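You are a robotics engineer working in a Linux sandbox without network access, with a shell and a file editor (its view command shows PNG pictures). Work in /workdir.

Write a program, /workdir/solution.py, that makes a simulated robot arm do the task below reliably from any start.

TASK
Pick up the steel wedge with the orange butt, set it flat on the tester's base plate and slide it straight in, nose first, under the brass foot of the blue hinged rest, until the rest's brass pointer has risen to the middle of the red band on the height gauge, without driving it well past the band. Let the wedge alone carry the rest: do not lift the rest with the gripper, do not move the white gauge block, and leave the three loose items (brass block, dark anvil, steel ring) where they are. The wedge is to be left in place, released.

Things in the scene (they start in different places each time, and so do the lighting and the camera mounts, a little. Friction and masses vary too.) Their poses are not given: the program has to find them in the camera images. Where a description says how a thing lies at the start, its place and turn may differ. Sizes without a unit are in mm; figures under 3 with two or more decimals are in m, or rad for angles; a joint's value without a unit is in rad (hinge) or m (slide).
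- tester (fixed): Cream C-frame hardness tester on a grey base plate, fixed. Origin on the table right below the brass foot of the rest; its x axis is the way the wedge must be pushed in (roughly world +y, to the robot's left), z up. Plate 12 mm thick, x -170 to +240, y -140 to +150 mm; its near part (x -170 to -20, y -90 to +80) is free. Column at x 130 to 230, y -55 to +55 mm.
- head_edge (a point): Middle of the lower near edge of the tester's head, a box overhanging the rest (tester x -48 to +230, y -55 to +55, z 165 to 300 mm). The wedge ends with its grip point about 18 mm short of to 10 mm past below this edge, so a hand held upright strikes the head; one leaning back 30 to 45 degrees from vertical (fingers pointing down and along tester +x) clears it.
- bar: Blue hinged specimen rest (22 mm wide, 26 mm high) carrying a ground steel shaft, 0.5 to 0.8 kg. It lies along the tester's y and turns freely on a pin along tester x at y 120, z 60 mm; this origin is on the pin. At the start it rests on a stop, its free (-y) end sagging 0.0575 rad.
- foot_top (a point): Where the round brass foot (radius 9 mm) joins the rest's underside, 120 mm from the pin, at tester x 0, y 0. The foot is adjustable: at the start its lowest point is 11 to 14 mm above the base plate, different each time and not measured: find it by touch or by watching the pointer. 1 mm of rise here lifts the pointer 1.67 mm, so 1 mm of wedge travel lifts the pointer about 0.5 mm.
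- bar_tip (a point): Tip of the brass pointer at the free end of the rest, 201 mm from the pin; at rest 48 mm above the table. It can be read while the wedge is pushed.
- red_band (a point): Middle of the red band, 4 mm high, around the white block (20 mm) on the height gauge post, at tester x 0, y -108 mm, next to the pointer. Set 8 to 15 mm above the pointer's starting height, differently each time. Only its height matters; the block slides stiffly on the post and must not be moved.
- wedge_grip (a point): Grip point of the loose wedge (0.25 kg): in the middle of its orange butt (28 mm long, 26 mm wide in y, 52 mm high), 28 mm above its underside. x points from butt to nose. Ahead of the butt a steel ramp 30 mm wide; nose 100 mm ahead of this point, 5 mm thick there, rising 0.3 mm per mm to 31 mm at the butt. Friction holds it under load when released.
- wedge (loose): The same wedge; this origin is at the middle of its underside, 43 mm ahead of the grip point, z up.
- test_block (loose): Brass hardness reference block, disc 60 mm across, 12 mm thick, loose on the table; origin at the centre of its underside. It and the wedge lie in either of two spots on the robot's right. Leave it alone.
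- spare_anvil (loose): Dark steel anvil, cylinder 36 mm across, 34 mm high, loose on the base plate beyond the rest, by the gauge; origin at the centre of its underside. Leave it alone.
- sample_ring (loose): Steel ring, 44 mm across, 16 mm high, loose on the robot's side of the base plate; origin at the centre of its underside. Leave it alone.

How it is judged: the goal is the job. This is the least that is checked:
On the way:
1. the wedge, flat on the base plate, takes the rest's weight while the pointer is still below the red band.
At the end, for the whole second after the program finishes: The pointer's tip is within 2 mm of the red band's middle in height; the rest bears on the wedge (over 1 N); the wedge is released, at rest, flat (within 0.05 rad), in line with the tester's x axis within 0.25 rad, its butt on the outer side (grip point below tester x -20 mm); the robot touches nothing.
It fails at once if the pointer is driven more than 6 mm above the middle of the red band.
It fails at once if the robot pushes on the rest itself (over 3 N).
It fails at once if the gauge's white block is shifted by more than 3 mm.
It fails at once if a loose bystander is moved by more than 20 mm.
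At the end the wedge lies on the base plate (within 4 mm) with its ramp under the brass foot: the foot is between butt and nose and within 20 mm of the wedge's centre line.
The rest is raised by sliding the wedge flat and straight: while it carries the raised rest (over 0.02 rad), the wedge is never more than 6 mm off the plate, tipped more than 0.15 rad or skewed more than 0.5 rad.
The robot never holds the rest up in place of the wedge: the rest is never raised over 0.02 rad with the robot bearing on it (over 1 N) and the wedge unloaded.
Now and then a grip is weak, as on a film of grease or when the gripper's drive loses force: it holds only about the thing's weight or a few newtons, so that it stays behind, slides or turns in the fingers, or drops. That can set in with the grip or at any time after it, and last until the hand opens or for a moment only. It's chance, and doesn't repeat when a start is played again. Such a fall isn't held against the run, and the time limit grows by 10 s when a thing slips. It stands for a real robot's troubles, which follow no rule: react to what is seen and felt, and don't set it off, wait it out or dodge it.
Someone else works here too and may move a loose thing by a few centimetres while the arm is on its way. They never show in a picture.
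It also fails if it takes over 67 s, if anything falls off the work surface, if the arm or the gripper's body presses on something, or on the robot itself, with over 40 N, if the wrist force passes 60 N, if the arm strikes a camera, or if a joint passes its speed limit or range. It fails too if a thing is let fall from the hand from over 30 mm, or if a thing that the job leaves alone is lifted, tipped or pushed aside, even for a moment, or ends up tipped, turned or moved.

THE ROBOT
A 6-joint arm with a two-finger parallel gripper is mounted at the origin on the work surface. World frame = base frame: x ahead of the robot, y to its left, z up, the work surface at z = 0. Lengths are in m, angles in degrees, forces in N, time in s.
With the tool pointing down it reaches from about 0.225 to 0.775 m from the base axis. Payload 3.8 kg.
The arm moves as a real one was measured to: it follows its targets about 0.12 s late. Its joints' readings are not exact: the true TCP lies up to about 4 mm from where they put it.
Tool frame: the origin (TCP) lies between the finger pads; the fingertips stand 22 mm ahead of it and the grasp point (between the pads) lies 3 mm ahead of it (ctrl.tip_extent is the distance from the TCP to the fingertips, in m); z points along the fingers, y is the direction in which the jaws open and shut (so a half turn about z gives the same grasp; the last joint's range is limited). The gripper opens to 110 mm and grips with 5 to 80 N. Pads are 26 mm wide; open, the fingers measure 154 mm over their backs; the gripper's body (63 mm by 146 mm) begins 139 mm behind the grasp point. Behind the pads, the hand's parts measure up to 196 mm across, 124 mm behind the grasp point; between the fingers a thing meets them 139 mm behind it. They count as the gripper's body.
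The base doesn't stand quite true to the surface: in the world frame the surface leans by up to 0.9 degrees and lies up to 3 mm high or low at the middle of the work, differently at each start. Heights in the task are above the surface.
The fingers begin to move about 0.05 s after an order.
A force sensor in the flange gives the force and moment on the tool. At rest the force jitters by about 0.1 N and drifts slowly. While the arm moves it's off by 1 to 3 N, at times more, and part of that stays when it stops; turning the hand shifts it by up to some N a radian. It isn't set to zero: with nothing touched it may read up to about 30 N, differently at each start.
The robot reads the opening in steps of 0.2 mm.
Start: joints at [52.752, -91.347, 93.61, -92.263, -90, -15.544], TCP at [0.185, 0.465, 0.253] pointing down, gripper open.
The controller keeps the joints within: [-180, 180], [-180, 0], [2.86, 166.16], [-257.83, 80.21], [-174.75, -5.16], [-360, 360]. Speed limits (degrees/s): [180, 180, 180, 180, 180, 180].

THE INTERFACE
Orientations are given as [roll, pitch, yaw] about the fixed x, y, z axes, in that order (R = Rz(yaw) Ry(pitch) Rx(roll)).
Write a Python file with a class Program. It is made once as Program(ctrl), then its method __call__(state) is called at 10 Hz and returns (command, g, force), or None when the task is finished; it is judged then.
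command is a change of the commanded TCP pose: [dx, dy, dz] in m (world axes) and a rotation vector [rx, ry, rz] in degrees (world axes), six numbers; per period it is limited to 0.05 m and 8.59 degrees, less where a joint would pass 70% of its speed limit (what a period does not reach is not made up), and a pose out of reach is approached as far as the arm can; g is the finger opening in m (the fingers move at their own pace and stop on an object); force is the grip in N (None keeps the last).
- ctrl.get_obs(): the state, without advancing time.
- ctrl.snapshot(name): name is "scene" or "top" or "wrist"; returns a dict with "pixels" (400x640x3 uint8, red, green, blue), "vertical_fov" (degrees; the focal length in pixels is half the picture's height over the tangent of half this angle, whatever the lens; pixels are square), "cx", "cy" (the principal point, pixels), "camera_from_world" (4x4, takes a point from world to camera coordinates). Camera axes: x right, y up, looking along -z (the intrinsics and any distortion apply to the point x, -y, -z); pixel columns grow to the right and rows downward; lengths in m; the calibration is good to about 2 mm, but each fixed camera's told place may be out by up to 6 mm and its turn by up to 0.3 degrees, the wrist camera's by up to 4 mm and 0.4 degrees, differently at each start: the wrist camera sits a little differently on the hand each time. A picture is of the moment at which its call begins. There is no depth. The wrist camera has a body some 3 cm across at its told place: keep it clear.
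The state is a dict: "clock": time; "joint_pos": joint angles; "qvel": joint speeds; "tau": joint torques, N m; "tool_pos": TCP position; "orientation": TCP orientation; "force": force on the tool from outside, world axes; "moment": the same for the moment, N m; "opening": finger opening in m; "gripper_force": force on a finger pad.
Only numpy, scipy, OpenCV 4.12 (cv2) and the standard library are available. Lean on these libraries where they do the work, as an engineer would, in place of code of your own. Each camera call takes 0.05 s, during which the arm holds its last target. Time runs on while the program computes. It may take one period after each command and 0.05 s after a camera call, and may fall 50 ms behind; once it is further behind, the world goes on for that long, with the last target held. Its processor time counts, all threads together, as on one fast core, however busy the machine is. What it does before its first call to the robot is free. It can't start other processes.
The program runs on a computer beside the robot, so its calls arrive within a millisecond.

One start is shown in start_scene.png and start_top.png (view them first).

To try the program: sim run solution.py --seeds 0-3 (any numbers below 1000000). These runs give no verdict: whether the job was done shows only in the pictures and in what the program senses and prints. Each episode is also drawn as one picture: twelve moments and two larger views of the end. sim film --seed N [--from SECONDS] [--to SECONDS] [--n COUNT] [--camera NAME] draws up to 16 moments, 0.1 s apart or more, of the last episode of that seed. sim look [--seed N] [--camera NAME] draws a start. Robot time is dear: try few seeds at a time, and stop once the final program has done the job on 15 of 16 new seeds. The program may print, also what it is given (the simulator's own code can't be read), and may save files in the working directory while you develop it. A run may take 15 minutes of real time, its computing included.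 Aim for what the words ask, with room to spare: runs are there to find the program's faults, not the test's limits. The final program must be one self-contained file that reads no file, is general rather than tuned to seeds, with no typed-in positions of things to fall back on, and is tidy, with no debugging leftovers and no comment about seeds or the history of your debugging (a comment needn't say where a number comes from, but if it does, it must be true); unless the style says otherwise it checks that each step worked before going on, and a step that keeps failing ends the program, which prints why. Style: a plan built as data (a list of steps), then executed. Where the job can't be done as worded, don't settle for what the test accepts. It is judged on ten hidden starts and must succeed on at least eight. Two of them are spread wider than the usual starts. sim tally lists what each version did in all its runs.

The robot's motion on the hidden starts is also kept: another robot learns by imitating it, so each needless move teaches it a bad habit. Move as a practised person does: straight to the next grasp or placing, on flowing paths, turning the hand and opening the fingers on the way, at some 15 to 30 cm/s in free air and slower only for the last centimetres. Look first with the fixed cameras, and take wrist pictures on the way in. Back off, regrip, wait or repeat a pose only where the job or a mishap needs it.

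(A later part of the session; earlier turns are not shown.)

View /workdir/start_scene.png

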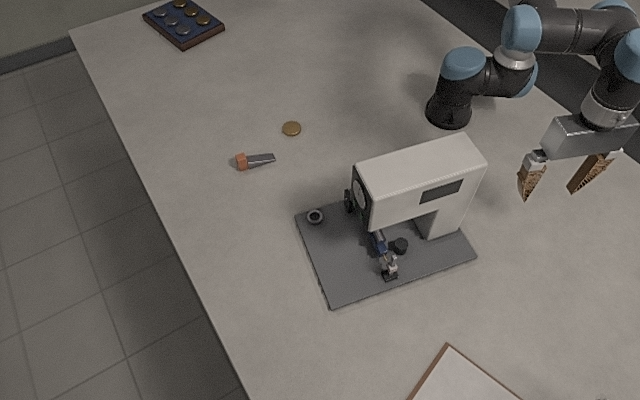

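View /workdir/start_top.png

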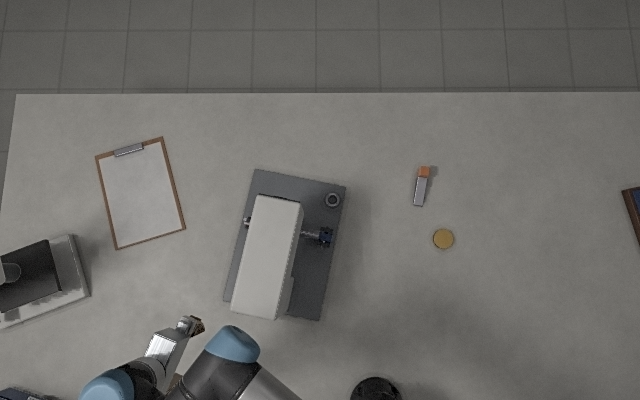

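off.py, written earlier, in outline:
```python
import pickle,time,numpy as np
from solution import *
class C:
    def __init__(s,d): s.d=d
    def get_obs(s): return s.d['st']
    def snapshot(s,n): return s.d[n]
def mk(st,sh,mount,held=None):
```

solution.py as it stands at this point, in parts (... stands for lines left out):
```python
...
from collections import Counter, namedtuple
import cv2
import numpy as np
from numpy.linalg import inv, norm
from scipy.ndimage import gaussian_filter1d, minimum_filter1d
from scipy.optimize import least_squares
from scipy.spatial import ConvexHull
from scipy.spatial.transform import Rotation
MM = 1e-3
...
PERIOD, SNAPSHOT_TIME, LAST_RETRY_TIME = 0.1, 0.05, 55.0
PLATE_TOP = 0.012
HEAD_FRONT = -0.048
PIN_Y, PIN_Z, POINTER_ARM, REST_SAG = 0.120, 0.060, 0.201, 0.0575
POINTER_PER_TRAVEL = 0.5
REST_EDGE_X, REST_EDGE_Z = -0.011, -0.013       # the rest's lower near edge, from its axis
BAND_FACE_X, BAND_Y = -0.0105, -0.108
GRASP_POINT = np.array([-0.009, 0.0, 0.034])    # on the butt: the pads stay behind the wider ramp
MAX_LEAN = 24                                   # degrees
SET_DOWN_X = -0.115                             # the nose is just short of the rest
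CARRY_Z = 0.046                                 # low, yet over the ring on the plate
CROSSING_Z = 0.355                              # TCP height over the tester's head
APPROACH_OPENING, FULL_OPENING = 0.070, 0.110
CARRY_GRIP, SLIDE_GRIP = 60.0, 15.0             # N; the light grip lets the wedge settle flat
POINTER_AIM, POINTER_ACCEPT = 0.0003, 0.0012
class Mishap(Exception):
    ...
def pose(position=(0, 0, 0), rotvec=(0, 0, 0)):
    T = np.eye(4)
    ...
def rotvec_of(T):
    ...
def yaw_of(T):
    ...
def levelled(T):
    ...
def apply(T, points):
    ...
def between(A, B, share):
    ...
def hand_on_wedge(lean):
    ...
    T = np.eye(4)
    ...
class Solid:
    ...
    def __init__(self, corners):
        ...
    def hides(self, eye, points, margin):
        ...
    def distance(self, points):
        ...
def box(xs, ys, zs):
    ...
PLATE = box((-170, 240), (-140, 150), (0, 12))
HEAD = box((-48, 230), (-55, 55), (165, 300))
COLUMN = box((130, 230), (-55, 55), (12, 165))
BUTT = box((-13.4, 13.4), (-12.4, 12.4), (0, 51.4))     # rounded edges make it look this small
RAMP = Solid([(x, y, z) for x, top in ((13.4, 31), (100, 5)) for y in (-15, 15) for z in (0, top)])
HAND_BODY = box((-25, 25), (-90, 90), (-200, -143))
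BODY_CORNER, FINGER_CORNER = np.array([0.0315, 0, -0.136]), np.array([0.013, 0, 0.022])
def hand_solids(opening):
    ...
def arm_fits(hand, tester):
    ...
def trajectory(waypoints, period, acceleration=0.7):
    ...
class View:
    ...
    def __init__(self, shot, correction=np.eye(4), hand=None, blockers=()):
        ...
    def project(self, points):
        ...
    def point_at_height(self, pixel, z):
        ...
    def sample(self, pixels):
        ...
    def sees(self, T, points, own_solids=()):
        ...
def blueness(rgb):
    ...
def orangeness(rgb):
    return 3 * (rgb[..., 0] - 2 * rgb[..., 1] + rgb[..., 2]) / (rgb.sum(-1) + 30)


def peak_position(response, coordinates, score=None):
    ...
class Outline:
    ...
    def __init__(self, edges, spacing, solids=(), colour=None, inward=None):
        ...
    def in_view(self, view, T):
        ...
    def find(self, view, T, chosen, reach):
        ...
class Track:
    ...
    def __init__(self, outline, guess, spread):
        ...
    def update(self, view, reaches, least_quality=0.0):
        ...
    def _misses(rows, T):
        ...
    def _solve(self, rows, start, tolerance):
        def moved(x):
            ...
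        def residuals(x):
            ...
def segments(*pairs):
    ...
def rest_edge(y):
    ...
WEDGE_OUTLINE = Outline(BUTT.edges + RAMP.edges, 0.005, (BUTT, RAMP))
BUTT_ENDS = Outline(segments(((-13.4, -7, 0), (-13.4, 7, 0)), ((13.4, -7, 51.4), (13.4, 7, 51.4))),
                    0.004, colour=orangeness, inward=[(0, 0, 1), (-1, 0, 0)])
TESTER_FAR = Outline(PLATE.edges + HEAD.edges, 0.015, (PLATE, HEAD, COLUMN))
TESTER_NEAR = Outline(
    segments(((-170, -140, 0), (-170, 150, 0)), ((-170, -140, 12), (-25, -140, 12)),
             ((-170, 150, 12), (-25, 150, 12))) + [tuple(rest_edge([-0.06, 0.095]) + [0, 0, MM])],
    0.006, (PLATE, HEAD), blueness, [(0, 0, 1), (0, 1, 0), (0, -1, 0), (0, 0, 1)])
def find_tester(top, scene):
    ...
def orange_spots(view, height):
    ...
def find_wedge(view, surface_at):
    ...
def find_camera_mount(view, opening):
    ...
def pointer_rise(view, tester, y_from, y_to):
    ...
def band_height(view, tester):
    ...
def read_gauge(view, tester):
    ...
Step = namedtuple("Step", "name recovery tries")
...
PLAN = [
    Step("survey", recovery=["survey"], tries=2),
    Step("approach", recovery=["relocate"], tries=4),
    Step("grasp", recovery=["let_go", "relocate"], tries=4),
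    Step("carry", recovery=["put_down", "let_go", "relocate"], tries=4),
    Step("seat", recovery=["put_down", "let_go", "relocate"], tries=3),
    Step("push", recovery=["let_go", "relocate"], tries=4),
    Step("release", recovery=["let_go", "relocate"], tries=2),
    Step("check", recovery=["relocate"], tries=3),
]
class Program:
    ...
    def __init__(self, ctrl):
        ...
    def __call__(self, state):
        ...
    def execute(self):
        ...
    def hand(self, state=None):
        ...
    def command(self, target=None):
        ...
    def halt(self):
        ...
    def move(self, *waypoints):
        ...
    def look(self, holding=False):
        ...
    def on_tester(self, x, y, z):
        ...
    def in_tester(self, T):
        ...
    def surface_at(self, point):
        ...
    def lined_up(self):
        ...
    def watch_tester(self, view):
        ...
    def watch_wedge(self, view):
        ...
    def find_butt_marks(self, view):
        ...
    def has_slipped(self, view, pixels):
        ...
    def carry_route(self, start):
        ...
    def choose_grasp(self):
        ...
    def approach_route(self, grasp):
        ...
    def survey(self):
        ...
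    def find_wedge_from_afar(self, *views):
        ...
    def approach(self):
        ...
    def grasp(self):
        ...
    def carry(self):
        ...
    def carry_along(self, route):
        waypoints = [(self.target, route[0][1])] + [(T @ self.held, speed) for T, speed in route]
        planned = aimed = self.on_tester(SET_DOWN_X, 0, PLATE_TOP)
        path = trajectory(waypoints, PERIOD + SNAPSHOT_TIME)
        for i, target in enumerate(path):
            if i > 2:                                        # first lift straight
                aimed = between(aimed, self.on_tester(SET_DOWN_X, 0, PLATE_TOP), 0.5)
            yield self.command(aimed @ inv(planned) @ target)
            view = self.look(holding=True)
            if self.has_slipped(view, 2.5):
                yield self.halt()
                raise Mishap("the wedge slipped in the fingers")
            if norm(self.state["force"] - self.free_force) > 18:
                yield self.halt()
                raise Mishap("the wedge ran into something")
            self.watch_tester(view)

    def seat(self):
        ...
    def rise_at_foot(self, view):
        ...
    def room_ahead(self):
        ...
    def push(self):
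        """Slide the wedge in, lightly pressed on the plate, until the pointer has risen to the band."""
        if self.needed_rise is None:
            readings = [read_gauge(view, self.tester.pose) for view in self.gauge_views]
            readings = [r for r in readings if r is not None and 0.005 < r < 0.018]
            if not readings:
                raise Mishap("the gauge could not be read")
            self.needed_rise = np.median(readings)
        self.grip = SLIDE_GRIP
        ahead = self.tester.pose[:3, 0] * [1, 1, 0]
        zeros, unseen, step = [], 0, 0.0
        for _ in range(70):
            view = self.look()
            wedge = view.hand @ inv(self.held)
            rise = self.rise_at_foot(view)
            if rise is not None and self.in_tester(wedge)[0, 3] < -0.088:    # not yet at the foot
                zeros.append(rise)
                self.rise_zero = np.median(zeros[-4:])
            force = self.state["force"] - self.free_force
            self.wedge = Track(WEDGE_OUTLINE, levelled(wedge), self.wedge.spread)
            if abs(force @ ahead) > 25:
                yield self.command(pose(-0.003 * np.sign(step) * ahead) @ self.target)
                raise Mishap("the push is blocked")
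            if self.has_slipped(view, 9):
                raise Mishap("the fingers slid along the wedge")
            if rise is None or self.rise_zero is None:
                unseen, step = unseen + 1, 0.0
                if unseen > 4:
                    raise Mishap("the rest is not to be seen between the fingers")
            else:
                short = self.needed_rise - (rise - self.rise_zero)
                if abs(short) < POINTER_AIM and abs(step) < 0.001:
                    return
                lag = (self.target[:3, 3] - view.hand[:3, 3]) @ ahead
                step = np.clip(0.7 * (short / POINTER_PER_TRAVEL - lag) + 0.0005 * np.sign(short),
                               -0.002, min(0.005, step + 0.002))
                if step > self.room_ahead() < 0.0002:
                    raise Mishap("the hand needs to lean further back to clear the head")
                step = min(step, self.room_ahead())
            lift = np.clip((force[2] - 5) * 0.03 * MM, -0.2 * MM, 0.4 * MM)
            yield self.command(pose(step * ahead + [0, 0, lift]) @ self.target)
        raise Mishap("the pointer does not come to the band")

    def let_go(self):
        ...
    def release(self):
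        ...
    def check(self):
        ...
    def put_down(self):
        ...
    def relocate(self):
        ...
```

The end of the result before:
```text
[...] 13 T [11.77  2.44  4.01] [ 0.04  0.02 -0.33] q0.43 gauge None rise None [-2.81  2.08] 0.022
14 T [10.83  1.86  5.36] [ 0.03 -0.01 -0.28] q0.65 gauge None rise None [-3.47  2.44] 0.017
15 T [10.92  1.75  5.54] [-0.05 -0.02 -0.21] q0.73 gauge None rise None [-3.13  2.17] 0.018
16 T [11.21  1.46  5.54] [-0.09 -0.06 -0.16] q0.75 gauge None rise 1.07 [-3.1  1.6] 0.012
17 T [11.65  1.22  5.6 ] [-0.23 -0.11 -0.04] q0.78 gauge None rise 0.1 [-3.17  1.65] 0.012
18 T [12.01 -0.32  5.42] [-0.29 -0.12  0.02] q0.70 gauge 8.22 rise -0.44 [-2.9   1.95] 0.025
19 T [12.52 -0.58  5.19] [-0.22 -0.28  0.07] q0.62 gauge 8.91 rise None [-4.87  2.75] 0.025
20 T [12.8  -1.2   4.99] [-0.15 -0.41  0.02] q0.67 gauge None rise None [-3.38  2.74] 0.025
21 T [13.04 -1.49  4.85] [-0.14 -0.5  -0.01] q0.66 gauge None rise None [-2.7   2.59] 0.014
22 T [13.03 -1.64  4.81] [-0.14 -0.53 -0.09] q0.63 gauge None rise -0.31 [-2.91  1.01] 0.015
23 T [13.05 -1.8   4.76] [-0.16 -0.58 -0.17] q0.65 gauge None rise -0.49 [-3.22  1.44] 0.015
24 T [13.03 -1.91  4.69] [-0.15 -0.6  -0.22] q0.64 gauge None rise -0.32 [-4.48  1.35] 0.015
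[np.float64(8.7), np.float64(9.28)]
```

```bash
cd /workdir; python3 - <<'E'
s=open('solution.py').read()
s=s.replace('\nEXPO=1.3','').replace('** EXPO','** 1.25')
s=s.replace("return 3 * (rgb[..., 0] - 2 * rgb[..., 1] + rgb[..., 2]) / (rgb.sum(-1) + 30)","return (rgb[..., 0] - 1.5 * rgb[..., 1] + 0.5 * rgb[..., 2]) / 150")
s=s.replace("self.needed_rise = np.median(readings)","self.needed_rise = np.median(readings[-3:])      # the last pictures are the closest")
s=s.replace("has_slipped(view, 2.5)","has_slipped(view, 3)")
open('solution.py','w').write(s)
E
python3 off.py | head -40 | sed 's/.*rise//' | tr '\n' ' '
cat > devtail.py <<'E'

import pickle, os
_P=Program
class _Ctrl:
    def __init__(s,c,o): s.c=c;s.o=o
    def get_obs(s): return s.c.get_obs()
    def snapshot(s,n):
        st=s.c.get_obs();sh=s.c.snapshot(n);s.o.pics.append((s.o.tag,n,st,sh));return sh
class Program(_P):
    def __init__(s,ctrl):
        s.pics=[];s.log=[];s.tag='';s.marks=[]
        for n in [p.name for p in PLAN]+['put_down','relocate']:
            def w(n=n,f=getattr(s,n)):
                s.tag=n;s.marks.append('%s %.1f'%(n,s.state['clock']));yield from f()
            setattr(s,n,w)
        super().__init__(_Ctrl(ctrl,s))
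    def __call__(s,st):
        r=super().__call__(st);s.log.append((s.tag,st,s.target.copy(),s.opening,s.grip))
        if r is not None: r=s.inject(r)
        else:
            k=len(os.listdir('L'));np.set_printoptions(precision=1,suppress=True)
            print('log',k,*s.marks,sep=', ')
            if s.held is not None:
              print('tester',s.tester.pose[:3,3]*1e3,round(np.degrees(yaw_of(s.tester.pose))),'corr',(inv(s.tester.guess)@s.tester.pose)[:3,3]*1e3,'lean',round(np.degrees(np.arcsin(s.held[0,2]))),'gauge',np.array([read_gauge(v,s.tester.pose) or 0 for v in s.gauge_views])*1e3,'zero',s.rise_zero and round(s.rise_zero*1e3,2),'wedge',s.in_tester(s.wedge.pose)[:3,3]*1e3)
            pickle.dump(dict(log=s.log,pics=s.pics,mount=s.mount,tester=s.tester.pose,held=s.held,need=s.needed_rise,zero=s.rise_zero),open(f'L/{k}.pkl','wb'))
        return r
    def inject(s,r): return r
E
mkdir -p L; cat solution.py devtail.py > dev.py; sim run dev.py --seeds 0-1
```

```text
 None  0.077  None  0.03  -0.66  0.04  -0.35  0.026  -0.5  0.024  0.09  0.015  0.41  0.017  0.81  0.017  None  0.016  None  0.017  None  0.017  None [-3.25  2.67] 0.005  None [-3.01  2.7 ] 0.006  None [-3.33  2.78] 0.012  None [-3.28  2.65] 0.012  0.27 [-3.39  2.56] 0.012  0.01 [-3.53  2.58] 0.013  -0.4 [-3.24  2.61] 0.023  None [-3.75  2.71] 0.024  None [-3.62  2.68] 0.024  None [-3.33  2.73] 0.013  -0.42 [-3.39  2.54] 0.014  -0.75 [-3.57  2.6 ] 0.014  -0.66 [-3.58  2.51] 0.014  -0.52 [-3.07  2.59] 0.004  -0.57 [-2.99  2.59] 0.004  -0.59 [-3.06  2.65] 0.004  -0.67 [-2.93  2.63] 0.004  -0.71 [-3.03  2.62] 0.004  -0.68 [-2.84  2.57] 0.004  -0.69 [-3.02  2.59] 0.004  -0.79 [-2.75  2.51] 0.004  -0.72 [-2.86  2.47] 0.004  -1.21 [-2.92  2.56] 0.004  -1.1 [-3.01  2.57] 0.004  -0.15 [-2.99  2.64] 0.004  -0.17 [-3.92  3.24] 0.004  -0.25 [-3.98  3.19] 0.004  -0.41 [-5.17  6.25] 0.004  -0.03 [-10.63    inf] 0.004 seed 0: ran (14.4 s, 0.15 s of it while the program computed)
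  peaks (forces smoothed over 0.04 s; joint_speed as a share of its limit): {'wrist_N': 8.23, 'joint_speed': 0.22}
  printed:
    Done: the pointer rose 8.3 mm and is +0.5 mm from the middle of the band.
    log, 1, survey 0.0, approach 0.0, grasp 5.8, carry 6.3, seat 8.7, push 9.7, release 11.8, check 12.9
    tester [553.1 131.4   5.7] 161 corr [ 6.7 -4.9  5.7] lean 24 gauge [8.3 8.6 8.1] zero -0.61 wedge [-60.2  -0.    9.5]
seed 1: ran (15.42 s, 0.12 s of it while the program computed)
  peaks (forces smoothed over 0.04 s; joint_speed as a share of its limit): {'wrist_N': 7.02, 'joint_speed': 0.21}
  printed:
    Done: the pointer rose 6.9 mm and is -0.5 mm from the middle of the band.
    log, 0, survey 0.0, approach 0.0, grasp 5.8, carry 6.3, seat 9.4, push 10.4, release 12.8, check 13.9
    tester [572.3 217.6   3.3] 174 corr [2.  5.2 3.5] lean 22 gauge [6.9] zero -0.18 wedge [-63.8   0.1  10.1]
seed 0 drawn, picture: /workdir/pics/film_13_0.png
seed 1 drawn, picture: /workdir/pics/film_13_1.png
2 run
```

```bash
cd /workdir; cat > rect.py <<'E'
import sys
from off import *
rows=[]
for k in sys.argv[1:]:
    e=pickle.load(open(f'L/{k}.pkl','rb'));T=e['tester'];row=[]
    W=[(p[0],mk(p[2],p[3],e['mount'],e['held'] if p[0]=='carry' else None)) for p in e['pics'] if p[1]=='wrist']
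    G=[(t,v,read_gauge(v,T)) for t,v in W];G=[g for g in G if g[2] is not None]
    for t,v,g in [[x for x in G if x[0] in('approach','carry')][-1],G[-1]]:
        ys=np.arange(-.125,-.035,.0001);zs=np.arange(.08,.032,-.0001);Y,Z=np.meshgrid(ys,zs)
        X=np.where(Y<-.09,-.0105,np.where(Y<-.0665,0,-.011))
        uv=v.project(apply(T,np.dstack([X,Y,Z]))).astype('f4');im=np.clip(cv2.remap(v.rgb,uv,None,cv2.INTER_CUBIC)[...,::-1]*1.4,0,255).astype('u1').copy()
        b=band_height(v,T)
        im[int((.08-b)*1e4),::4]=(0,255,0);im[int((.08-b+g)*1e4),2::4]=(255,0,255)
        for d in(-.002,.002): im[int((.08-b+d)*1e4),::16]=(0,255,0)
        cv2.putText(im,'%s %s %.1f'%(k,t,g*1e3),(5,25),0,.9,(0,255,255),2);row.append(im)
    rows.append(np.hstack(row))
cv2.imwrite('a.png',np.vstack(rows))
E
python3 rect.py 0 1; python3 - <<'E'
import pickle,cv2,numpy as np
e=pickle.load(open('/workdir/L/0.pkl','rb'));P=[p for p in e['pics'] if p[1]=='wrist']
c=[p for p in P if p[0]=='carry'];u=[p for p in P if p[0]=='push']
im=[p[3]['pixels'][...,::-1] for p in c[7:16:2]+[u[0],u[-4],u[-1],P[-1]]]
cv2.imwrite('/workdir/b.png',np.clip(1.3*np.vstack([np.hstack(im[i:i+3]) for i in (0,3,6)]),0,255).astype('u1'))
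E
cat > tr.py <<'E'
import sys
from off import *
e=pickle.load(open(f'L/{sys.argv[1]}.pkl','rb'));T=e['tester'];Ti=inv(T);G=inv(e['held'])
pics=[p for p in e['pics'] if p[1]=='wrist']
for tag,st,cmd,op,gr in e['log']:
    if tag in sys.argv[2:] or len(sys.argv)==2:
        H=Program.hand(None,st);s=''
        for p in pics:
            if abs(p[2]['clock']-st['clock'])<.02:
                v=mk(p[2],p[3],e['mount']);r=pointer_rise(v,T,-.012,.012);q=Program(None);q.held=e['held']
                s+=' rise %s marks %s'%(r and round(r*1e3,2),q.find_butt_marks(v))
        print(tag,'%.2f'%st['clock'],(Ti@H@G)[:3,3]*1e3,(Ti@cmd@G)[:3,3]*1e3,(st['force']@T[:3,:3]).round(1),st['moment']@T[:3,:3],round(st['opening']*1e3,1),round(st['gripper_force']),s)
E
python3 tr.py 0 grasp carry seat push release check
```

View /workdir/a.png

View /workdir/b.png

```text
grasp 5.83 [-143.37  404.55    1.42] [-142.24  404.92   -1.67] [ 0.5 10.4 -3.5] [-0.27  1.01  0.18] 69.9 0  rise None marks [-1.04  3.4 ]
grasp 5.97 [-142.32  404.85   -1.35] [-142.24  404.92   -1.67] [ 1.4  9.9 -3.7] [-0.27  1.01  0.17] 69.9 0 
grasp 6.08 [-142.23  404.96   -1.6 ] [-142.24  404.92   -1.67] [ 0.9 10.1 -3.2] [-0.26  1.01  0.18] 60.8 0 
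grasp 6.17 [-142.23  404.93   -1.69] [-142.24  404.92   -1.67] [ 1.  10.5 -3.3] [-0.21  1.01  0.2 ] 24.5 24 
carry 6.28 [-142.25  404.93   -1.63] [-142.21  404.92    5.54] [ 1.   9.9 -3.2] [-0.26  1.    0.19] 23.8 60  rise None marks [0.06 0.96]
carry 6.42 [-142.06  404.82   -0.68] [-142.13  404.75   25.32] [ 0.4  9.3 -7. ] [-0.4   1.48  0.16] 23.8 60  rise None marks [0.1  1.01]
carry 6.58 [-141.88  404.73    7.72] [-142.01  394.85   42.04] [ 1.3  9.5 -8.6] [-0.44  1.55  0.16] 23.8 60  rise None marks [-0.01  1.02]
carry 6.72 [-142.13  403.11   25.95] [-141.87  373.27   45.13] [ 0.7 12.5 -7.1] [-0.14  1.46  0.28] 23.8 60  rise None marks [0.03 0.98]
carry 6.88 [-142.27  392.35   40.77] [-141.74  350.25   45.72] [ 0.1 12.7 -5.4] [0.11 1.33 0.38] 23.8 60  rise None marks [0.15 0.9 ]
carry 7.03 [-141.99  371.59   44.62] [-141.62  326.21   46.33] [ 1.1 12.4 -5.8] [0.04 1.39 0.33] 23.8 60  rise None marks [0.11 1.09]
carry 7.17 [-141.84  348.57   45.5 ] [-141.5   301.11   46.97] [ 1.7 11.9 -6.5] [0.08 1.4  0.33] 23.8 60  rise None marks [0.23 0.89]
carry 7.33 [-141.69  324.46   46.14] [-141.38  274.93   47.64] [ 1.5 13.1 -5.9] [0.13 1.42 0.33] 23.8 60  rise None marks [0.21 0.96]
carry 7.47 [-141.6   299.29   46.74] [-141.27  247.69   48.41] [ 1.  12.5 -5. ] [0.18 1.43 0.35] 23.8 60  rise None marks [0.28 0.84]
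carry 7.62 [-141.47  273.03   47.46] [-141.06  219.48   49.12] [ 1.7 12.8 -6.6] [0.24 1.44 0.36] 23.8 60  rise -0.14 marks [0.22 0.99]
carry 7.78 [-141.36  245.76   48.19] [-140.65  190.27   49.47] [ 1.4 13.  -5.5] [0.29 1.44 0.35] 23.8 60  rise -0.31 marks [0.26 0.92]
carry 7.92 [-141.19  217.52   48.84] [-140.01  160.95   49.42] [ 1.9 13.5 -5.5] [0.37 1.45 0.38] 23.8 60  rise -0.47 marks [0.23 0.91]
carry 8.07 [-140.76  188.43   49.19] [-139.15  132.5    48.96] [ 2.6 11.6 -5.6] [0.41 1.44 0.36] 23.8 60  rise -0.42 marks [-0.03  1.02]
carry 8.22 [-140.09  159.25   49.12] [-138.16  107.57   48.24] [ 2.  12.1 -6.4] [0.4  1.46 0.37] 23.8 60  rise None marks [-0.07  1.02]
carry 8.38 [-139.22  131.27   48.66] [-136.84   83.92   47.37] [ 1.7 12.  -4.8] [0.34 1.45 0.33] 23.8 60  rise None marks [-0.31  1.04]
carry 8.53 [-138.12  106.18   47.93] [-133.88   61.39   46.03] [ 1.9 11.9 -6.7] [0.35 1.47 0.31] 23.8 60  rise None marks [-0.48  0.99]
carry 8.68 [-136.6    82.64   46.99] [-129.45   39.94   44.33] [ 1.7 12.4 -6.8] [0.34 1.49 0.32] 23.8 60  rise None marks [-0.45  1.  ]
carry 8.82 [-133.54   60.14   45.6 ] [-124.08   19.42   42.4 ] [ 1.2 12.9 -6.1] [0.32 1.5  0.32] 23.8 60  rise None marks [-0.4   0.96]
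carry 8.97 [-129.05   38.69   43.9 ] [-119.22    3.21   37.21] [ 1.8 12.  -6.3] [0.3  1.53 0.31] 23.8 60  rise None marks [-0.51  1.06]
carry 9.12 [-123.91   18.77   41.52] [-116.4     0.82   23.9 ] [ 1.9 11.2 -4.9] [0.21 1.47 0.26] 23.8 60  rise 0.37 marks [-0.51  1.17]
carry 9.28 [-119.42    4.28   35.34] [-115.23    0.53   17.37] [ 1.9  8.8 -4.7] [-0.12  1.36  0.12] 23.8 60  rise 0.26 marks [-0.52  1.2 ]
seat 9.43 [-116.38    1.08   23.82] [-114.98    0.     17.37] [ 2.   9.8 -6.2] [-0.02  1.43  0.17] 23.8 60  rise -0.09 marks [-0.21  1.29]
seat 9.57 [-115.16    0.52   17.79] [-114.98    0.     16.17] [ 1.6  9.5 -5.8] [0.03 1.47 0.18] 23.8 60 
seat 9.68 [-115.      0.21   17.05] [-114.99    0.     14.97] [ 1.4  9.5 -5.6] [0.01 1.41 0.17] 23.8 60 
seat 9.78 [-114.96    0.06   16.05] [-114.99    0.     13.77] [ 2.3  9.9 -5.3] [0.02 1.42 0.17] 23.8 60 
seat 9.88 [-114.94    0.04   14.86] [-115.      0.     12.57] [ 2.1 10.  -5.7] [0.02 1.44 0.17] 23.8 60 
seat 9.97 [-114.95    0.05   13.65] [-115.     -0.     11.37] [ 2.2 10.1 -6.3] [0.01 1.44 0.19] 23.8 60 
seat 10.07 [-114.95    0.02   12.47] [-115.01   -0.     10.17] [ 1.5 10.2 -5.8] [0.01 1.43 0.18] 23.8 60 
seat 10.18 [-114.96    0.02   11.28] [-115.01   -0.      8.97] [ 1.4  9.9 -5.5] [0.02 1.43 0.18] 23.8 60 
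seat 10.28 [-114.97    0.06   10.06] [-115.01   -0.      9.65] [-0.2 10.6  0.7] [0.05 0.91 0.17] 23.8 60 
push 10.38 [-114.99   -0.01    9.87] [-113.01   -0.      9.73] [ 2.6 10.3  2.2] [0.15 0.04 0.23] 25.1 15  rise -0.08 marks [0.69 1.14]
push 10.53 [-114.84   -0.03    9.96] [-109.01   -0.      9.72] [ 0.1 10.1 -0.6] [0.03 1.18 0.17] 25.1 15  rise -0.13 marks [0.46 0.95]
push 10.68 [-112.77    0.05    9.96] [-104.01   -0.      9.68] [ 0.  10.3 -1.5] [0.06 1.2  0.18] 25.1 15  rise 0.04 marks [0.32 1.  ]
push 10.82 [-108.82    0.03    9.94] [-99.01  -0.     9.65] [-0.1  9.4 -1.1] [0.06 1.2  0.17] 25.1 15  rise -0.25 marks [0.54 0.89]
push 10.97 [-103.92   -0.01    9.95] [-94.01  -0.     9.64] [-0.5  9.9 -0.6] [0.06 1.17 0.17] 25.1 15  rise -0.04 marks [0.12 0.98]
push 11.12 [-98.97   0.01   9.95] [-89.01  -0.     9.6 ] [-0.5  9.9 -1.5] [0.06 1.17 0.18] 25.1 15  rise -0.29 marks [0.55 0.98]
push 11.28 [-94.     0.01   9.97] [-84.01  -0.     9.58] [-0.1 10.  -0.8] [0.07 1.16 0.19] 25.1 15  rise -0.08 marks [0.26 0.82]
push 11.43 [-89.03   0.02   9.97] [-79.01  -0.     9.56] [-0.7 10.  -0.7] [0.06 1.15 0.18] 25.1 15  rise -0.32 marks [0.28 0.73]
push 11.57 [-84.06   0.03   9.99] [-74.01  -0.     9.55] [-0.6 10.1 -0.3] [0.07 1.12 0.19] 25.1 15  rise -0.16 marks [0.41 0.85]
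push 11.72 [-79.05  -0.01  10.  ] [-69.01  -0.     9.56] [-0.4 10.5  0.1] [0.08 1.13 0.18] 25.1 15  rise -0.4 marks [0.54 0.8 ]
push 11.88 [-74.64   0.07   9.96] [-64.9   -0.     9.55] [-4.8 10.2 -0.7] [0.01 2.58 0.13] 25.1 15  rise 1.39 marks [0.29 1.19]
push 12.03 [-69.82   0.05  10.  ] [-63.81  -0.     9.54] [-5.5 10.3 -0.8] [0.03 2.54 0.13] 25.1 15  rise 3.91 marks [0.08 0.96]
push 12.18 [-66.12   0.06  10.01] [-63.46  -0.     9.53] [-4.2  9.9 -1.1] [0.01 2.43 0.15] 25.1 15  rise 5.74 marks [0.43 1.14]
push 12.32 [-64.88   0.03  10.05] [-63.21  -0.     9.55] [-4.6  9.9 -0. ] [0.01 2.4  0.15] 25.1 15  rise 6.25 marks [0.17 1.16]
push 12.47 [-64.48   0.08  10.06] [-62.85  -0.     9.58] [-4.3  9.9  0.4] [0.01 2.38 0.14] 25.1 15  rise 6.25 marks [0.28 1.12]
push 12.62 [-64.15   0.03  10.02] [-62.7   -0.     9.62] [-4.4  9.7  0.4] [0.01 2.4  0.15] 25.1 15  rise 6.39 marks [0.14 0.99]
release 12.78 [-63.82   0.07  10.06] [-62.7   -0.     9.62] [-4.1  9.7  0.1] [0.02 2.4  0.13] 25.1 15  rise 6.57 marks [0.33 1.01]
release 12.93 [-63.13   0.06   9.94] [-62.7   -0.     9.62] [ 1.9 10.  -3.3] [0.03 0.94 0.17] 34.2 0 
release 13.03 [-62.71   0.02   9.63] [-63.93   0.    12.71] [ 1.7 10.  -3.3] [0.01 1.04 0.18] 70.7 0 
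release 13.12 [-62.83   0.04  10.11] [-67.63   0.01  21.97] [ 1.5  9.8 -3.6] [0.01 1.06 0.18] 103.4 0 
release 13.22 [-64.09   0.06  13.48] [-73.    -0.27  35.42] [ 1.5  9.9 -4.6] [0.02 1.05 0.17] 109.2 0 
release 13.32 [-67.55  -0.02  21.91] [-78.16  -4.47  48.33] [ 1.5  9.3 -5.1] [0.03 1.07 0.16] 109.8 0 
release 13.43 [-72.56  -1.    34.06] [-82.28 -13.83  58.65] [ 1.4 10.7 -4.6] [0.09 1.07 0.2 ] 110.0 0 
release 13.53 [-77.79  -4.99  46.52] [-85.21 -26.12  65.99] [ 1.4 11.  -4.7] [0.13 1.06 0.22] 110.0 0 
release 13.62 [-82.03 -13.5   56.98] [-87.97 -38.54  72.91] [ 1.1 10.7 -3.5] [0.1  1.06 0.2 ] 110.0 0 
release 13.72 [-85.18 -24.89  65.04] [-89.87 -47.07  77.67] [ 1.8 10.3 -4.5] [0.02 1.07 0.19] 110.0 0 
release 13.82 [-87.83 -36.52  71.81] [-90.51 -49.94  79.27] [ 1.   9.5 -4.7] [-0.04  1.06  0.13] 110.0 0 
check 13.93 [-89.6  -45.08  76.58] [-90.51 -49.94  79.27] [ 1.7  9.2 -3.6] [-0.1   1.05  0.14] 110.0 0 
check 14.03 [-90.32 -48.93  78.59] [-90.51 -49.94  79.27] [ 1.4 10.  -3.8] [-0.07  1.05  0.15] 110.0 0  rise 7.05 marks [inf inf]
```

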